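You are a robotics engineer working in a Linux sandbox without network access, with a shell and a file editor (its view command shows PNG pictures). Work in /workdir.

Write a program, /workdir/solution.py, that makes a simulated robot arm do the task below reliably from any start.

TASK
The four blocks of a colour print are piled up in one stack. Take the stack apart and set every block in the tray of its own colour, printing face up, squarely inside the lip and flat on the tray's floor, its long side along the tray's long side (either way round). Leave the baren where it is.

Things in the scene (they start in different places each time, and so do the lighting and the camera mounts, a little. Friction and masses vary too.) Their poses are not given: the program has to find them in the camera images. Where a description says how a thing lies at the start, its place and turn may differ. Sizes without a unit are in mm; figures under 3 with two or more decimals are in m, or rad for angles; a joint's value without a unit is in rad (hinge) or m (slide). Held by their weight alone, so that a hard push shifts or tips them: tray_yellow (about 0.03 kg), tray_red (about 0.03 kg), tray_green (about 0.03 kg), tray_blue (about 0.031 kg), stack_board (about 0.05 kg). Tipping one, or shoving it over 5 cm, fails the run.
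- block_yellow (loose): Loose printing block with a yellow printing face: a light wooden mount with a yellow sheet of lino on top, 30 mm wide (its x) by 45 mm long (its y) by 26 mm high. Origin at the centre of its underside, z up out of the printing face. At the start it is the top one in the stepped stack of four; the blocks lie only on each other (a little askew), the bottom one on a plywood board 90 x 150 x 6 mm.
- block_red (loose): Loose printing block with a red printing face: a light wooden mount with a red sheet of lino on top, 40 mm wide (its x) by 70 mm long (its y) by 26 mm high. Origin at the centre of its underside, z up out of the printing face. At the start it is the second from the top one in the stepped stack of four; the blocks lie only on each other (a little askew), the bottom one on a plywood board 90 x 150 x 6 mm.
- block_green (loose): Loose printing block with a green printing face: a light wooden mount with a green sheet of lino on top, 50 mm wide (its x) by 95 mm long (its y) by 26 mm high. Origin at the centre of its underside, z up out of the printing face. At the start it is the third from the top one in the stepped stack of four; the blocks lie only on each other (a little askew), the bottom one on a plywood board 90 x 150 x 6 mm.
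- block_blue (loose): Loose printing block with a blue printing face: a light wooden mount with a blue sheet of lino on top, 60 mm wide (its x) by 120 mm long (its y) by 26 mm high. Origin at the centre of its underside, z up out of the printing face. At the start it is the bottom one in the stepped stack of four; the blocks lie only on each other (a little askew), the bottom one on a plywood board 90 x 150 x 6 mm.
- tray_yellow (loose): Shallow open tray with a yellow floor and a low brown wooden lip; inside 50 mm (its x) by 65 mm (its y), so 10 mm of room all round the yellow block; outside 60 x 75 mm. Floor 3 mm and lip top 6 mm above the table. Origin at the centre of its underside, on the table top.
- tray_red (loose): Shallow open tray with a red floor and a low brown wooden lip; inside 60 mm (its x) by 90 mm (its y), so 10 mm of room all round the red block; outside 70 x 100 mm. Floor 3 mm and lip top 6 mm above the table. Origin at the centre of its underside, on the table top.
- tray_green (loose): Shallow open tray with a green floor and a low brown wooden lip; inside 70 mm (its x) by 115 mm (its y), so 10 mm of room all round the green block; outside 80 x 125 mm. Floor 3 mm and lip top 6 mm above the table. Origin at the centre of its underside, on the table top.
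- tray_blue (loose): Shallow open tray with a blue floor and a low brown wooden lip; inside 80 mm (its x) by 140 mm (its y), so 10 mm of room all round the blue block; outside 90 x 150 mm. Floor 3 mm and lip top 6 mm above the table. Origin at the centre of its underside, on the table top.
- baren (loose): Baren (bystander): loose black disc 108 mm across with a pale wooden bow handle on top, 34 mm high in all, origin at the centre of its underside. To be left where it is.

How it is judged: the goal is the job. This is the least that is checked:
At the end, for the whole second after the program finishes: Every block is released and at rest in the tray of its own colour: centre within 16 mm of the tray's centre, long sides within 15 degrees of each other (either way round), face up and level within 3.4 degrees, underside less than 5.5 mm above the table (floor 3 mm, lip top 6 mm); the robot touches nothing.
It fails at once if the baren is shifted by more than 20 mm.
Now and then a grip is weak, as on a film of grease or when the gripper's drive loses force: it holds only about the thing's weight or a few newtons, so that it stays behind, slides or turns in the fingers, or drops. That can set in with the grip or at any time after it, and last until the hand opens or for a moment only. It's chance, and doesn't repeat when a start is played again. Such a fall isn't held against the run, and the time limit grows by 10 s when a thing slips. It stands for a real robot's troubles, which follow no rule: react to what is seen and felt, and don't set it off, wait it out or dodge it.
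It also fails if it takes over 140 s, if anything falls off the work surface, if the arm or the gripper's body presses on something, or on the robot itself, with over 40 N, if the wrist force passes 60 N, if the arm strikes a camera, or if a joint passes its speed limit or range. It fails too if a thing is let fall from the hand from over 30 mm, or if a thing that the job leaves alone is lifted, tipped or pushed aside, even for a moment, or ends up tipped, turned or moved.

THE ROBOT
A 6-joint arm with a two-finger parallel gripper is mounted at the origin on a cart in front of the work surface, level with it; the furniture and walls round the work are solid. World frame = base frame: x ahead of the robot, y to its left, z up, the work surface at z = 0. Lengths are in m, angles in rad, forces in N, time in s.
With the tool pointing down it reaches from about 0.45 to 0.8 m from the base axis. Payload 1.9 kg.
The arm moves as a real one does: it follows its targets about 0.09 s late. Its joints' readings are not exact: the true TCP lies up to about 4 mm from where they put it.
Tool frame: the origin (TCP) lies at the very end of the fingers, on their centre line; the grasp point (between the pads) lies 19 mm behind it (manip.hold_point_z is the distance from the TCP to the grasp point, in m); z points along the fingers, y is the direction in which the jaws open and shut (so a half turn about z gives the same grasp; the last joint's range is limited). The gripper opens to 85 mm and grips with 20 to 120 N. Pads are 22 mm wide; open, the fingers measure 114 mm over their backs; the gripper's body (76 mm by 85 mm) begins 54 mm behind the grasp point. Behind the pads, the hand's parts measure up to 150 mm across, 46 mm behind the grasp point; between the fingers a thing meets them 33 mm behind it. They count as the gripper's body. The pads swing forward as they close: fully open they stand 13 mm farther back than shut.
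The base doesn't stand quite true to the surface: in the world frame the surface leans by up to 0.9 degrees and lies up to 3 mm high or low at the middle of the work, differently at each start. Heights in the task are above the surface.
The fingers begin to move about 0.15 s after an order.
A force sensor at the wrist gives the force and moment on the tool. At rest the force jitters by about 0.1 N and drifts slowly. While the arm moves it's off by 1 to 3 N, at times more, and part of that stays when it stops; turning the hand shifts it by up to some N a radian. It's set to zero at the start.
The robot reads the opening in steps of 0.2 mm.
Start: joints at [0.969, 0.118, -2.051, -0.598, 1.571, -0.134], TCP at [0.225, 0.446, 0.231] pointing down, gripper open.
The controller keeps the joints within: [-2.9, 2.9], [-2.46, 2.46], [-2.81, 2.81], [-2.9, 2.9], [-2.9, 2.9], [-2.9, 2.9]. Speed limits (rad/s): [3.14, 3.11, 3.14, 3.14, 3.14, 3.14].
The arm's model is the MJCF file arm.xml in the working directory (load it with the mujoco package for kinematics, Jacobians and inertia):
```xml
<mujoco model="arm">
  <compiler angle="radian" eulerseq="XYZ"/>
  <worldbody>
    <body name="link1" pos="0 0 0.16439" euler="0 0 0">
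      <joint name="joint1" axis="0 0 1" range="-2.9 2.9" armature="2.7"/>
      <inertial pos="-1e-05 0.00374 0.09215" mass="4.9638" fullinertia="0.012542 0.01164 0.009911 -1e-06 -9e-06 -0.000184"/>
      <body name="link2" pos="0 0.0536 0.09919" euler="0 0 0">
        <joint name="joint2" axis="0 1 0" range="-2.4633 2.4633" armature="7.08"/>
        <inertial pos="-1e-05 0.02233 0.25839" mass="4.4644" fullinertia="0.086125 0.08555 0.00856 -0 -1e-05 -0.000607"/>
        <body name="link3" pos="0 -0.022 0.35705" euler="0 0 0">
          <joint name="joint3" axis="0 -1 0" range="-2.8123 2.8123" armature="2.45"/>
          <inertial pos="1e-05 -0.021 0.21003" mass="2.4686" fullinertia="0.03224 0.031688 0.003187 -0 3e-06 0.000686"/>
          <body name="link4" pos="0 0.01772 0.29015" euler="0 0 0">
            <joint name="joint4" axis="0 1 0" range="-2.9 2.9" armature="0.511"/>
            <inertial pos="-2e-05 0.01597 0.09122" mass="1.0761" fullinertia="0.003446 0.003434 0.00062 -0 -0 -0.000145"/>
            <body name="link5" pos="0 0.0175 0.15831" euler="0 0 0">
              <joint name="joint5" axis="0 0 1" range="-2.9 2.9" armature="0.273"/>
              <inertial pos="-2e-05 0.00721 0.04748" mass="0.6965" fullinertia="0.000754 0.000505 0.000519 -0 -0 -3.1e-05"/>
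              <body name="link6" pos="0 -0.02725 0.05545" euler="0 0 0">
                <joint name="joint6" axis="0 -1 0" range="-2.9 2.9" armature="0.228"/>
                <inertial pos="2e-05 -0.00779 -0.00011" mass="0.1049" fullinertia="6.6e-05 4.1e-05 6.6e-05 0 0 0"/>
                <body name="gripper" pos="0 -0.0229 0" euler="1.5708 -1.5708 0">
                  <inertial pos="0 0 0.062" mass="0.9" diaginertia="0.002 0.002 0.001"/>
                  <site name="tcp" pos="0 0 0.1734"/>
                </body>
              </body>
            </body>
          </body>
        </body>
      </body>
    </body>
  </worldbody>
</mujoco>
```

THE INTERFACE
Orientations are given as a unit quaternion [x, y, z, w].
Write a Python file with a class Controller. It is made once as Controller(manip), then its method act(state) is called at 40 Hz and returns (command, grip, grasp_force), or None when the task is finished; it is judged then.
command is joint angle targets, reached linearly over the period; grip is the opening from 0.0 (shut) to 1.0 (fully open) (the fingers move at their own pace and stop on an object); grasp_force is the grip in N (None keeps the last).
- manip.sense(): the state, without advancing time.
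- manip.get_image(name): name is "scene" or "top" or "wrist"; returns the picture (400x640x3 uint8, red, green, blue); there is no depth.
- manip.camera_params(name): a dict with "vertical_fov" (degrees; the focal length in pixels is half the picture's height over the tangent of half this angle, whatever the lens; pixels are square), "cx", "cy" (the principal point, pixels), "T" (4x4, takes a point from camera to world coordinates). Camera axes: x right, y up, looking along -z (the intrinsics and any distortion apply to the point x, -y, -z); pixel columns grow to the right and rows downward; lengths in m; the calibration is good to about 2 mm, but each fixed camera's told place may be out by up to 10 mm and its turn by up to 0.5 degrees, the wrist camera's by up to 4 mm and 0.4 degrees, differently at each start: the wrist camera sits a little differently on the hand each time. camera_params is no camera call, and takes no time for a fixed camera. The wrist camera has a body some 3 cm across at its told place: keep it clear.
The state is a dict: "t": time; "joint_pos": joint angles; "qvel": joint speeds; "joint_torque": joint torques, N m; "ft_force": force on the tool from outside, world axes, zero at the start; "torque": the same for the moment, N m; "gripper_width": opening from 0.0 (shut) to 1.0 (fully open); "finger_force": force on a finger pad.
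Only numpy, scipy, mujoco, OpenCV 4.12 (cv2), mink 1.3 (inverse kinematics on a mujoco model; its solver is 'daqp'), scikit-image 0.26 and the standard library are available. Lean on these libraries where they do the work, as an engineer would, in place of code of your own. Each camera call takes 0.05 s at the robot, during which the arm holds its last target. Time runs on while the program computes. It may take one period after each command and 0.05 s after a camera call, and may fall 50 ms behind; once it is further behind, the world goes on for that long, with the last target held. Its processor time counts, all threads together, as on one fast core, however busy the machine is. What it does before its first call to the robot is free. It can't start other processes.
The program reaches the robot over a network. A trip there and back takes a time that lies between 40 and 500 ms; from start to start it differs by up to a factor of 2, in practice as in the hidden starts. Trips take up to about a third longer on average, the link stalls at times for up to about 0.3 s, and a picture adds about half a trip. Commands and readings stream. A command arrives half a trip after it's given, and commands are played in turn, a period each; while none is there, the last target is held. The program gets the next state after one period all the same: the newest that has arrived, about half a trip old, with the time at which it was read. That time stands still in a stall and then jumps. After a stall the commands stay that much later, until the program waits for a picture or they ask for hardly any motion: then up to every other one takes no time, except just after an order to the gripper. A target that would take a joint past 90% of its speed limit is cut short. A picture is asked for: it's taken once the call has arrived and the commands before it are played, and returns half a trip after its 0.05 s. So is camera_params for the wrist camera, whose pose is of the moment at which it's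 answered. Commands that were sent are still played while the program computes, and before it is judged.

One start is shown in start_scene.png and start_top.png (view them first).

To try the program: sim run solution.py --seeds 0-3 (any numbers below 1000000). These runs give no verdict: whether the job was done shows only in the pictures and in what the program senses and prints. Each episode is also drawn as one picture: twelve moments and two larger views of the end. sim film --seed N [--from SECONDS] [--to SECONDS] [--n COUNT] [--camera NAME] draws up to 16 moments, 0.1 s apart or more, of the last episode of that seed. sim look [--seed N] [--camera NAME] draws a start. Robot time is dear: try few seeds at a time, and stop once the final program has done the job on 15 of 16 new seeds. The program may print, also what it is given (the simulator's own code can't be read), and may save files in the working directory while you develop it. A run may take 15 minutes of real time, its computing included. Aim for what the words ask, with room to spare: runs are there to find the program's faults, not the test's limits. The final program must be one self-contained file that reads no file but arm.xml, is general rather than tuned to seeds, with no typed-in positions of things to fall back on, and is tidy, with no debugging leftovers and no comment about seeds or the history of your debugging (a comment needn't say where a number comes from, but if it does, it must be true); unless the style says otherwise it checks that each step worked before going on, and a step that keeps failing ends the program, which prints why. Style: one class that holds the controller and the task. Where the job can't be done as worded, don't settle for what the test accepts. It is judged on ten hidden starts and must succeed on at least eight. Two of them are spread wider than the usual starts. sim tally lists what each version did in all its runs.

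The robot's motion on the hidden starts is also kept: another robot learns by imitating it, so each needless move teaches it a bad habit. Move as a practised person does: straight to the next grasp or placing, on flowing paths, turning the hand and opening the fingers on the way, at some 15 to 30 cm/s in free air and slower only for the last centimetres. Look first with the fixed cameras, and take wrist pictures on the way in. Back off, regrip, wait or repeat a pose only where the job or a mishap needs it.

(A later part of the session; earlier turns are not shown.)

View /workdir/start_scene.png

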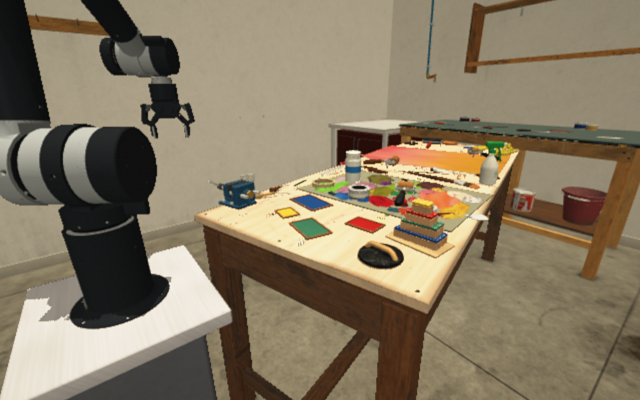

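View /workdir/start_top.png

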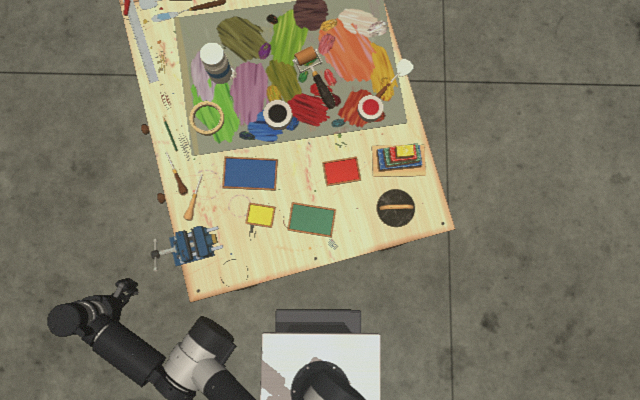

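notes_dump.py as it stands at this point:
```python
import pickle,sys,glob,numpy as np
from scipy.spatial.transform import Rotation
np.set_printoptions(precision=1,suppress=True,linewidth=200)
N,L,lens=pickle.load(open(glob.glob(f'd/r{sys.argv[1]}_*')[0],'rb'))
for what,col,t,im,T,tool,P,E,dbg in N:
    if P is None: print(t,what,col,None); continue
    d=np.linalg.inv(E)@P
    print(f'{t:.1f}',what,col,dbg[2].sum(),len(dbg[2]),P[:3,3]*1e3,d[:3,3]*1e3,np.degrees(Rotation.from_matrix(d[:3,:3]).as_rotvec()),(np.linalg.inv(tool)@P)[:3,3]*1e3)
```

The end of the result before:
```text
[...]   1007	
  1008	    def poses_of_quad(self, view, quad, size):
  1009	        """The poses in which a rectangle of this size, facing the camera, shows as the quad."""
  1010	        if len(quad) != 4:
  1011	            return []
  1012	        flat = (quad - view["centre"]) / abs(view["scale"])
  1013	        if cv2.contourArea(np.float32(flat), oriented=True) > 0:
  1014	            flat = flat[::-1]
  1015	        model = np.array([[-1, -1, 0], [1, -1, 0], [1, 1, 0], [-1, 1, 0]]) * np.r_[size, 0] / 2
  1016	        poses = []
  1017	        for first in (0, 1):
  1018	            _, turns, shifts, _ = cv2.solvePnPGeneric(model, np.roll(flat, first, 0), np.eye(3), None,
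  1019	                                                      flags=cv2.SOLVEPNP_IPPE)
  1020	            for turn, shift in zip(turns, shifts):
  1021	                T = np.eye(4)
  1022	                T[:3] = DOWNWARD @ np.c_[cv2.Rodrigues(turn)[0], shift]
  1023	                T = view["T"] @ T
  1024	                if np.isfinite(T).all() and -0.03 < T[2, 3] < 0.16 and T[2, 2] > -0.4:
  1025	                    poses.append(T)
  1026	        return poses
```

```bash
cd /workdir && ls -t d | head -12; cat lg.py; cat devtail.py; sim tally
```

```text
r21_170.pkl
r20_229.pkl
r19_819.pkl
r18_243.pkl
r17_814.pkl
r16_653.pkl
r15_569.pkl
r14_306.pkl
r13_306.pkl
r12_969.pkl
r11_569.pkl
r10_28.pkl
import pickle,sys,glob,numpy as np
from kin import fk
np.set_printoptions(precision=1,suppress=True,linewidth=200)
N,L,lens=pickle.load(open(glob.glob(f'd/r{sys.argv[1]}_*')[0],'rb'))
for st,h,o in L[::int(sys.argv[4]) if len(sys.argv)>4 else 1]:
    if float(sys.argv[2])<=st['t']<=float(sys.argv[3]): print(f"{st['t']:.3f}",h[:3,3]*1e3,(fk(st['joint_pos'])-h)[:3,3]*1e3,st['ft_force'],f"o={o*1e3:.0f} w={st['gripper_width']*85:.1f} f={st['finger_force']:.1f}")


import pickle, os, time
Base = Controller
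class Controller(Base):
    def __init__(s, manip):
        super().__init__(manip); s.log=[]; s.notes=[]; s.dbg2=None
        np.set_printoptions(precision=1,suppress=True,linewidth=200)
    def note(s, what, colour, *a):
        t=s.state['t']; msg=''
        if what in('stack','held','held2','tray','placed','found'):
            view,T,q,E=a
            if T is not None:
                d=np.linalg.inv(E)@T; rv=np.degrees(Rotation.from_matrix(d[:3,:3]).as_rotvec())
                msg=f"q={q:.2f} n={s.dbg2[2].sum()}/{len(s.dbg2[2])} p={T[:3,3]*1e3} d={d[:3,3]*1e3} r={rv}"
            else: msg='NONE'
            s.notes.append((what,colour,t,view['rgb'].astype(np.uint8),view['T'],view['tool'],T,E,s.dbg2))
        elif what=='grip': msg=f"w={s.width()*1e3:.1f} f={s.state['finger_force']:.1f} F={s.state['ft_force']}"
        elif what=='touch': msg=f"dz={(s.hand[2,3]-a[0][2,3])*1e3:.1f} F={s.state['ft_force']}"
        elif what=='seated': msg=f"p={a[0][:3,3]*1e3} yaw={np.degrees(np.arcsin(a[0][0,1])):.1f} gap={a[1]*1e3:.1f}"
        else: msg=str(a)
        if VERB or what in('seated','found','touch'): print(f"{t:.1f} {what} {colour} {msg}")
    def act(s, st):
        try: r=super().act(st)
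        except Exception:
            import traceback; print(traceback.format_exc()); r=None
        s.log.append((st,s.hand,s.opening))
        if r is None:
            k=len(os.listdir('/workdir/d')); pickle.dump((s.notes,s.log,s.lens),open(f'/workdir/d/r{k}_{int(s.baren[1]*1e4)%1000}.pkl','wb')); print('saved',k)
        return r
version 1, probe.py: 1 runs, on seeds 2; peak wrist force 0 N, highest fall 0 mm, largest shift of a thing to be left alone 0 mm
version 2, probe2.py: 1 runs, on seeds 21; peak wrist force 1 N, highest fall 0 mm, largest shift of a thing to be left alone 0 mm
version 3, dev.py: 1 runs, on seeds 0; peak wrist force 16 N, highest fall 0 mm, largest shift of a thing to be left alone 0 mm
version 4, dev.py: 4 runs, on seeds 1-4; peak wrist force 17 N, highest fall 3 mm, largest shift of a thing to be left alone 0 mm
version 5, dev.py: 1 runs, on seeds 49; peak wrist force 13 N, highest fall 0 mm, largest shift of a thing to be left alone 0 mm
version 6, dev.py: 3 runs, on seeds 1,16,21; peak wrist force 19 N, highest fall 0 mm, largest shift of a thing to be left alone 0 mm
version 7, dev.py: 3 runs, on seeds 30-32; peak wrist force 65 N, highest fall 32 mm, largest shift of a thing to be left alone 0 mm
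version 8, dev.py: 1 runs, on seeds 27; peak wrist force 11 N, highest fall 0 mm, largest shift of a thing to be left alone 0 mm
version 9, dev.py: 1 runs, on seeds 27; peak wrist force 17 N, highest fall 0 mm, largest shift of a thing to be left alone 0 mm
version 10, dev.py: 2 runs, on seeds 31-32; peak wrist force 15 N, highest fall 81 mm, largest shift of a thing to be left alone 0 mm
version 11, dev.py: 2 runs, on seeds 21,49; peak wrist force 18 N, highest fall 0 mm, largest shift of a thing to be left alone 0 mm
version 12, dev.py: 3 runs, on seeds 10,234,326; peak wrist force 37 N, highest fall 3 mm, largest shift of a thing to be left alone 0 mm
The program as it stands hasn't run.
```

```bash
cd /workdir && python notes_dump.py 21 | head -20; python lg.py 21 5.0 9.5 2
```

```bash
cd /workdir && python notes_dump.py 20 | head -40; ls *.png
```

```text
3.1 stack yellow 60 60 [559.1 -77.9 110.4] [ 5.8 -3.2  0.4] [ 0.   0.  -0.5] [ 3.4 -6.  50.6]
5.8 held yellow 62 62 [529.5  91.3  87.8] [ 3.   0.5 -0.3] [ 0.4 -0.  -1. ] [ -0.5  -3.  -15.7]
5.8 tray yellow 48 48 [526.1  89.6   3.4] [-0.6  1.2 -0. ] [-0. -0.  0.] [ 1.7  0.2 68.6]
6.9 placed yellow 62 62 [525.4  90.   30. ] [-0.8  0.2  0. ] [ 0.2  0.1 -0.7] [ -0.4  -2.5 -15.4]
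6.9 tray yellow 41 41 [526.1  89.4   4. ] [0.  0.2 0.6] [-0.1 -0.  -0.1] [-0.1 -3.3 10.6]
8.4 stack red 93 93 [558.8 -80.4  84.2] [-1.3 -2.1 -0.3] [0.  0.  1.6] [ 2.2 -1.4 51. ]
10.9 held red 93 93 [ 658.1 -217.8   86.9] [ 0.   0.5 -0.1] [0.4 0.  0. ] [ -0.5  -3.1 -15.9]
10.9 tray red 50 53 [ 659.9 -220.5    7.3] [ 0.6 -2.3  3.9] [-0.  -0.  -0.1] [ 2.4 -4.4 63.7]
12.7 placed red 97 97 [ 660.9 -220.8   27.7] [ 1.  -0.4 -0. ] [0.2 0.1 0.1] [ -0.5  -3.2 -15.9]
12.7 tray red 34 37 [ 659.3 -220.5    5.1] [-0.6  0.1 -2.2] [0.  0.  0.1] [-1.2 -1.5  6.7]
14.2 stack green 130 130 [559.6 -75.6  58.6] [2.9 4.  0.4] [0.1 0.  1.1] [-6.3 -7.2 50. ]
16.6 found green 131 132 [560.3 -76.2  58.7] [  1.2  -3.8 -13.1] [ 0.2  0.  -0.1] [ 61.4 -22.3  14.7]
16.6 tray green 10 10 [416.3 103.1   5.2] [1.9 2.6 1.7] [-0.  -0.   1.1] [-156.9   49.7   68.5]
17.7 found green 129 129 [558.9 -76.7  57.5] [-1.4  0.2 -1.2] [0.3 0.2 0.1] [-0.2 -1.  52.3]
20.5 held green 117 117 [416.5 102.5  88.1] [-0.   0.4  0.4] [ 0.1 -0.   0. ] [ -0.4  -3.  -16.4]
20.5 tray green 56 56 [418.3 104.6   8. ] [-1.9 -1.6  2.8] [ 0.  0. -1.] [-2.5 -4.9 63.8]
22.1 placed green 126 126 [419.3 104.6  30.4] [ 0.9  0.1 -0.2] [ 0.2  0.1 -0. ] [ -0.5  -3.7 -16.9]
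22.1 tray green 44 44 [418.9 104.    5. ] [-0.6  0.5 -3. ] [-0. -0.  0.] [ 0.1 -3.4  8.6]
23.7 stack blue 162 163 [561.5 -78.9  31.7] [ 0.2 -3.8 -0.9] [0.2 0.  2.1] [ 5.1 -2.6 52.2]
27.1 held blue 83 83 [399.5 277.9  87.5] [ 0.   0.9 -0. ] [ 0.4 -0.   0.1] [ -0.9  -3.1 -16. ]
5.033 [541.5  11.4 114.7] [ 10.7 -45.5   9.5] [-0.9 -2.2 -0. ] o=0 w=29.2 f=21.9
5.083 [538.9  24.3 110.1] [  9.8 -44.7  12.7] [ 0.8 -0.7 -0.9] o=0 w=29.2 f=21.9
5.133 [536.4  37.  104.7] [  9.6 -43.5  16.4] [-1.  -0.7 -1.8] o=0 w=29.2 f=21.9
5.183 [534.   49.2  98.4] [  9.7 -42.2  20.8] [-0.6  0.8 -0.9] o=0 w=29.2 f=21.9
5.233 [531.7  60.6  91.8] [  9.9 -40.4  24.5] [-0.  -0.5 -0. ] o=0 w=29.2 f=21.9
5.283 [529.8  70.4  85.5] [  9.5 -37.3  26.1] [-0.2 -1.   0.3] o=0 w=29.2 f=21.9
5.333 [528.3  78.1  80.1] [  8.6 -32.6  25.6] [ 1.4 -0.5 -0.1] o=0 w=29.2 f=21.9
5.383 [527.2  83.9  75.9] [  7.3 -26.7  23.1] [ 1.3  0.2 -1. ] o=0 w=29.2 f=21.9
5.433 [526.4  87.8  72.9] [  5.7 -20.2  19.1] [ 0.5  0.9 -1.8] o=0 w=29.2 f=21.9
5.483 [526.   89.8  71.3] [  4.1 -13.7  14.4] [ 0.1  0.7 -0.8] o=0 w=29.2 f=21.9
5.533 [525.8  90.7  70.6] [ 2.7 -8.   9.9] [ 0.2  0.6 -1.2] o=0 w=29.2 f=21.9
5.583 [525.8  90.9  70.4] [ 1.7 -3.6  6.3] [ 0.1  1.1 -0.8] o=0 w=29.2 f=21.9
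5.633 [525.8  90.9  70.4] [ 1.1 -1.   3.7] [ 0.   0.6 -0.6] o=0 w=29.2 f=21.9
5.825 [525.7  90.9  70. ] [0.8 0.3 2. ] [ 0.2 -0.4 -0.4] o=0 w=29.2 f=21.9
5.875 [525.4  90.7  68.3] [1.1 0.5 3.8] [ 0.3 -0.2 -0.4] o=0 w=29.2 f=21.9
5.925 [524.9  90.5  64.4] [1.5 0.8 7.4] [ 0.5 -0.  -0.3] o=0 w=29.2 f=21.9
5.975 [524.3  90.1  58.2] [ 2.   1.1 13.1] [ 0.5  0.  -0.3] o=0 w=29.2 f=21.9
6.025 [523.7  89.8  49.9] [ 2.6  1.5 20.3] [0.7 0.1 0.1] o=0 w=29.2 f=21.9
6.075 [523.3  89.6  40.1] [ 2.9  1.7 27.2] [0.1 0.  0.9] o=0 w=29.2 f=21.9
6.125 [523.2  89.5  31.1] [ 2.7  1.8 31.1] [ 0.1 -0.5  0.2] o=0 w=29.2 f=21.9
6.175 [523.1  89.4  24.2] [ 2.1  1.8 30.6] [ 0.2 -1.   0.4] o=0 w=29.2 f=21.9
6.225 [523.1  89.4  19.6] [ 1.4  1.7 25.8] [-0.2 -0.5 -0.2] o=0 w=29.2 f=21.9
6.275 [523.1  89.4  17.1] [ 0.5  1.4 18.2] [ 0.9 -0.9 -0.6] o=0 w=29.2 f=21.9
6.325 [523.1  89.4  16. ] [-0.7  0.9 10.1] [ 0.8 -0.2 -2. ] o=0 w=29.2 f=21.9
6.375 [523.1  89.4  15.4] [-1.8  0.8  3.9] [ 0.6 -0.1 -2.1] o=0 w=29.2 f=21.9
6.425 [523.1  89.4  14.8] [-2.5  0.7  0.5] [ 0.3 -0.3 -1.7] o=0 w=29.2 f=21.9
6.475 [523.1  89.4  14.2] [-2.2  0.6  0. ] [-0.8 -0.3  9.1] o=50 w=29.2 f=22.7
6.525 [523.1  89.4  14.2] [-1.7  0.5  0.2] [ 0.5 -0.   0. ] o=50 w=29.2 f=21.9
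6.575 [523.1  89.4  14.2] [-1.6  0.5  0.3] [ 0.4 -0.1 -0.1] o=50 w=29.2 f=21.9
6.625 [523.1  89.4  14.2] [-1.4  0.4  0.2] [ 0.5 -0.1 -0.2] o=50 w=29.2 f=21.9
6.675 [523.1  89.4  14.2] [-1.2  0.4  0.1] [ 0.4 -0.3 -0.4] o=50 w=29.2 f=21.9
6.725 [523.1  89.4  14.2] [-0.8  0.4  0.1] [ 0.5 -0.2  0.2] o=50 w=33.9 f=0.0
6.908 [523.1  89.4  14.7] [-0.2  0.4 -0.2] [ 0.3 -0.1  0. ] o=50 w=50.1 f=0.0
6.958 [523.1  89.4  16.5] [-0.2  0.3 -2. ] [ 0.4 -0.1 -0.1] o=50 w=50.1 f=0.0
7.008 [523.1  89.4  20.4] [-0.1  0.4 -5.9] [ 0.5 -0.1 -0. ] o=50 w=50.1 f=0.0
7.058 [523.1  89.4  26.5] [ -0.1   0.4 -12.1] [ 0.5 -0.2 -0.2] o=50 w=50.1 f=0.0
7.108 [523.1  89.2  35. ] [ -0.1   0.5 -19.8] [ 0.4 -0.3 -1. ] o=50 w=50.1 f=0.0
7.158 [523.2  88.7  45.6] [ -0.5   1.  -28. ] [ 0.5 -0.4 -1.9] o=68 w=50.1 f=0.0
7.208 [523.5  87.4  58.2] [ -0.7   2.4 -35.1] [ 0.7 -0.7 -1.6] o=68 w=50.1 f=0.0
7.258 [524.   84.8  71.8] [ -0.7   4.9 -40.4] [ 1.1 -1.5 -1.1] o=68 w=50.1 f=0.0
7.308 [524.7  81.1  84.9] [ -1.3   8.5 -43.1] [ 1.2  0.1 -0.5] o=68 w=50.1 f=0.0
7.358 [525.6  76.5  96.4] [ -2.5  12.2 -42.8] [ 0.2 -0.2  0.2] o=68 w=52.5 f=0.0
7.408 [526.8  70.6 105.8] [ -3.6  16.2 -39.8] [-0.3  1.1  0.2] o=68 w=59.4 f=0.0
7.458 [528.3  63.  113.6] [ -4.6  20.7 -34.9] [ 0.4  1.  -0.5] o=68 w=66.4 f=0.0
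7.508 [530.2  53.1 120.3] [ -5.2  26.4 -28.9] [0.3 0.8 1. ] o=68 w=67.9 f=0.0
7.558 [532.6  41.1 125.7] [ -5.8  32.9 -23.1] [0.  0.2 1.1] o=68 w=67.9 f=0.0
7.608 [535.2  28.  129.8] [ -6.6  38.9 -18. ] [0.3 1.1 1.1] o=68 w=67.9 f=0.0
7.658 [537.8  14.6 132.6] [ -7.4  43.2 -13.7] [1.1 0.2 0.4] o=68 w=67.9 f=0.0
7.708 [540.5   1.  134.4] [-8.  45.6 -9.8] [0.1 0.2 1. ] o=68 w=67.9 f=0.0
7.758 [543.2 -12.7 135.5] [-8.2 46.5 -6.5] [-0.1 -0.2  1.4] o=68 w=67.9 f=0.0
7.808 [545.9 -26.4 136. ] [-8.3 46.7 -3.9] [0.8 0.5 0.7] o=68 w=67.9 f=0.0
7.858 [548.5 -39.7 136.1] [-8.2 46.1 -1.9] [ 0.4 -0.2  0.7] o=68 w=67.9 f=0.0
7.908 [550.9 -51.6 135.9] [-7.9 44.2  0.4] [-0.2 -1.   0.4] o=68 w=67.9 f=0.0
7.958 [552.8 -61.5 135.5] [-6.8 40.2  2.6] [-0.2 -1.2  0.8] o=68 w=67.9 f=0.0
8.008 [554.3 -69.  135.1] [-5.5 34.3  3.8] [ 0.1 -1.2 -0.1] o=68 w=67.9 f=0.0
8.058 [555.3 -74.2 134.8] [-4.1 26.9  4.1] [ 0.2 -0.6 -0.5] o=68 w=67.9 f=0.0
8.108 [555.9 -77.1 134.6] [-2.6 19.1  3.7] [-0.2 -0.   0.4] o=68 w=67.9 f=0.0
8.158 [556.2 -78.7 134.5] [-1.4 12.1  3.2] [0.2 0.2 0.2] o=68 w=67.9 f=0.0
8.208 [556.3 -79.2 134.4] [-0.4  6.6  2.6] [-0.4 -0.8 -0. ] o=68 w=67.9 f=0.0
8.258 [556.3 -79.2 134.4] [0.1 3.  1.9] [ 0.5 -0.3  0.6] o=68 w=67.9 f=0.0
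8.442 [556.3 -79.3 134. ] [0.1 0.5 1. ] [0.5 0.1 0.4] o=68 w=67.9 f=0.0
8.492 [556.3 -79.5 132.2] [0.1 0.9 2.7] [0.5 0.2 0.1] o=68 w=67.9 f=0.0
8.542 [556.2 -80.  128.3] [0.2 1.4 6.5] [0.2 0.1 0.3] o=68 w=67.9 f=0.0
8.592 [556.2 -80.6 122.2] [ 0.1  2.1 12.1] [0.3 0.3 1.4] o=68 w=67.9 f=0.0
8.642 [556.1 -81.1 113.8] [ 0.2  2.4 18.9] [-0.6  0.4  0.6] o=68 w=67.9 f=0.0
8.692 [556.1 -81.5 103.8] [ 1.6  1.8 26.8] [0.  0.2 1.4] o=68 w=67.9 f=0.0
8.742 [556.1 -81.7  94.3] [ 2.8  1.  31.7] [0.2 0.1 0.9] o=68 w=67.9 f=0.0
8.792 [556.1 -81.7  86.8] [ 2.9  0.3 31.5] [ 0.2 -0.8  0.1] o=68 w=67.9 f=0.0
8.842 [556.1 -81.7  81.4] [ 2.5  0.  27. ] [-0.6  0.2 -0.5] o=68 w=67.9 f=0.0
8.892 [556.1 -81.7  77.5] [ 1.6 -0.  20.9] [-1.2  0.3 -0.8] o=68 w=67.9 f=0.0
8.942 [556.1 -81.7  74. ] [ 1.   0.  15.6] [-0.6  0.1 -1.2] o=68 w=67.9 f=0.0
8.992 [556.1 -81.7  70.8] [ 0.5  0.1 11.9] [-0.   0.6 -0.8] o=68 w=67.9 f=0.0
9.042 [556.1 -81.7  68.8] [0.4 0.1 9. ] [ 0.5  0.1 -0.8] o=68 w=67.9 f=0.0
9.092 [556.1 -81.7  68.2] [0.6 0.  6.3] [ 0.3 -0.  -0.4] o=68 w=67.9 f=0.0
9.142 [556.1 -81.7  68.2] [ 0.8 -0.   3.7] [0.6 0.5 0.1] o=68 w=67.9 f=0.0
9.192 [556.1 -81.7  68.2] [ 0.7 -0.   1.5] [ 0.5  0.2 -0.6] o=0 w=67.9 f=0.0
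9.242 [556.1 -81.7  68.2] [ 0.3 -0.   0.2] [ 0.3 -0.2 -0.6] o=0 w=67.9 f=0.0
9.292 [556.1 -81.7  68.2] [ 0.2 -0.  -0.1] [ 0.2 -0.1 -0.7] o=0 w=67.9 f=0.0
9.342 [556.1 -81.7  68.2] [0.3 0.  0. ] [ 0.5 -0.1 -0.5] o=0 w=67.9 f=0.0
9.392 [556.1 -81.7  68.2] [0.3 0.  0. ] [ 0.6 -0.2 -0.6] o=0 w=66.6 f=0.0
9.442 [556.1 -81.7  68.2] [0.3 0.  0. ] [ 0.5 -0.1 -0.5] o=0 w=59.9 f=0.0
9.492 [556.1 -81.7  68.2] [ 0.2  0.  -0. ] [ 0.5 -0.2 -0.6] o=0 w=52.5 f=0.0
```

```text
3.1 stack yellow 60 61 [424.4  52.9 110.3] [-1.9 -0.6  0.3] [-0.   0.   5.4] [-0.5 -2.7 50.1]
5.7 held yellow 60 61 [552.4  17.   86.3] [ 1.3 -0.9 -0.3] [-0.2  0.   0.2] [ -0.9   1.3 -15.7]
5.7 tray yellow 42 42 [552.8  17.9   4.1] [ 2.6 -3.1  0.8] [-0.   0.   0.8] [-1.8  0.9 66.4]
7.1 placed yellow 62 62 [553.6  17.6  28.9] [-0.9  0.3 -0.5] [-0.3  0.  -0.1] [ -0.9   0.3 -16.6]
7.1 tray yellow 31 31 [550.9  18.6   3.3] [ 1.9 -0.6 -0.8] [-0.1 -0.  -0.3] [-1.9  3.2  9. ]
8.5 stack red 95 95 [422.6  56.5  84.6] [ 1.8 -3.6  0.3] [-0.   0.  -4.1] [-4.   2.7 49.7]
11.4 held red 89 89 [ 618.3 -113.4   85.1] [-0.  -0.1 -1.4] [-0.4  0.   0.1] [ -0.1   1.2 -14.6]
11.4 tray red 46 48 [ 616.9 -113.6    1.8] [ 2.1 -2.5 -1.5] [-0.  -0.   0.7] [ 0.2  2.6 68.8]
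12.8 placed red 98 98 [ 617.7 -114.3   28.1] [-0.9  0.6 -0.5] [-0.3  0.  -0.1] [  0.3   0.4 -15.4]
12.8 tray red 27 32 [ 615.9 -111.6    1.5] [ 1.3 -1.8 -0.2] [-0.  -0.  -0.1] [-2.3  2.6 11.1]
14.5 stack green 129 130 [420.2  59.9  58.3] [ 2.7 -3.2 -0.3] [-0.   0.  -0.3] [-3.7  3.8 50.4]
17.4 held green 95 96 [395.6 301.1  84.2] [-0.1  1.  -1.5] [-0.4  0.   1.5] [  1.    1.1 -14.5]
17.4 tray green 26 31 [389.1 315.7   3.6] [-3.7  5.1  0.3] [-0.  -0.   0.2] [-15.5   5.6  65.8]
18.7 held green 68 69 [393.6 305.   86.2] [0.6 4.1 0.4] [22.   0.5 -0.7] [  5.1   1.7 -14.9]
18.7 tray green 29 33 [390.5 316.4   3.6] [ 1.5  0.4 -0. ] [-0. -0.  0.] [-6.5  3.2 67.7]
19.8 held green 68 68 [394.8 305.3  85.6] [ 0.  -0.2  0.1] [2.3 0.3 0.4] [  4.9   1.7 -15. ]
19.8 tray green 30 33 [389.3 315.3   3.6] [-1.3 -0.8  0. ] [-0.  -0.   0.1] [-5.6  5.7 67. ]
21.2 held green 67 69 [393.9 302.4  83.9] [-0.1  0.3 -0.3] [1.1 0.2 0. ] [  5.2   1.6 -14.7]
21.2 tray green 10 13 [389.4 315.1   3.6] [-0.  -0.3 -0. ] [-0.  -0.  -0.7] [-7.9  4.1 65.6]
22.4 held green 70 70 [394.6 304.2  84.9] [-0.   0.1 -0.2] [ 0.3  0.2 -0.1] [  5.4   1.6 -14.6]
22.4 tray green 20 25 [388.8 315.4   3.6] [-0.5  0.4  0. ] [-0.  -0.   0.5] [-6.3  5.8 66.7]
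m.png
m0.png
m1.png
m120.png
m160.png
m40.png
m80.png
start_scene.png
start_top.png
```

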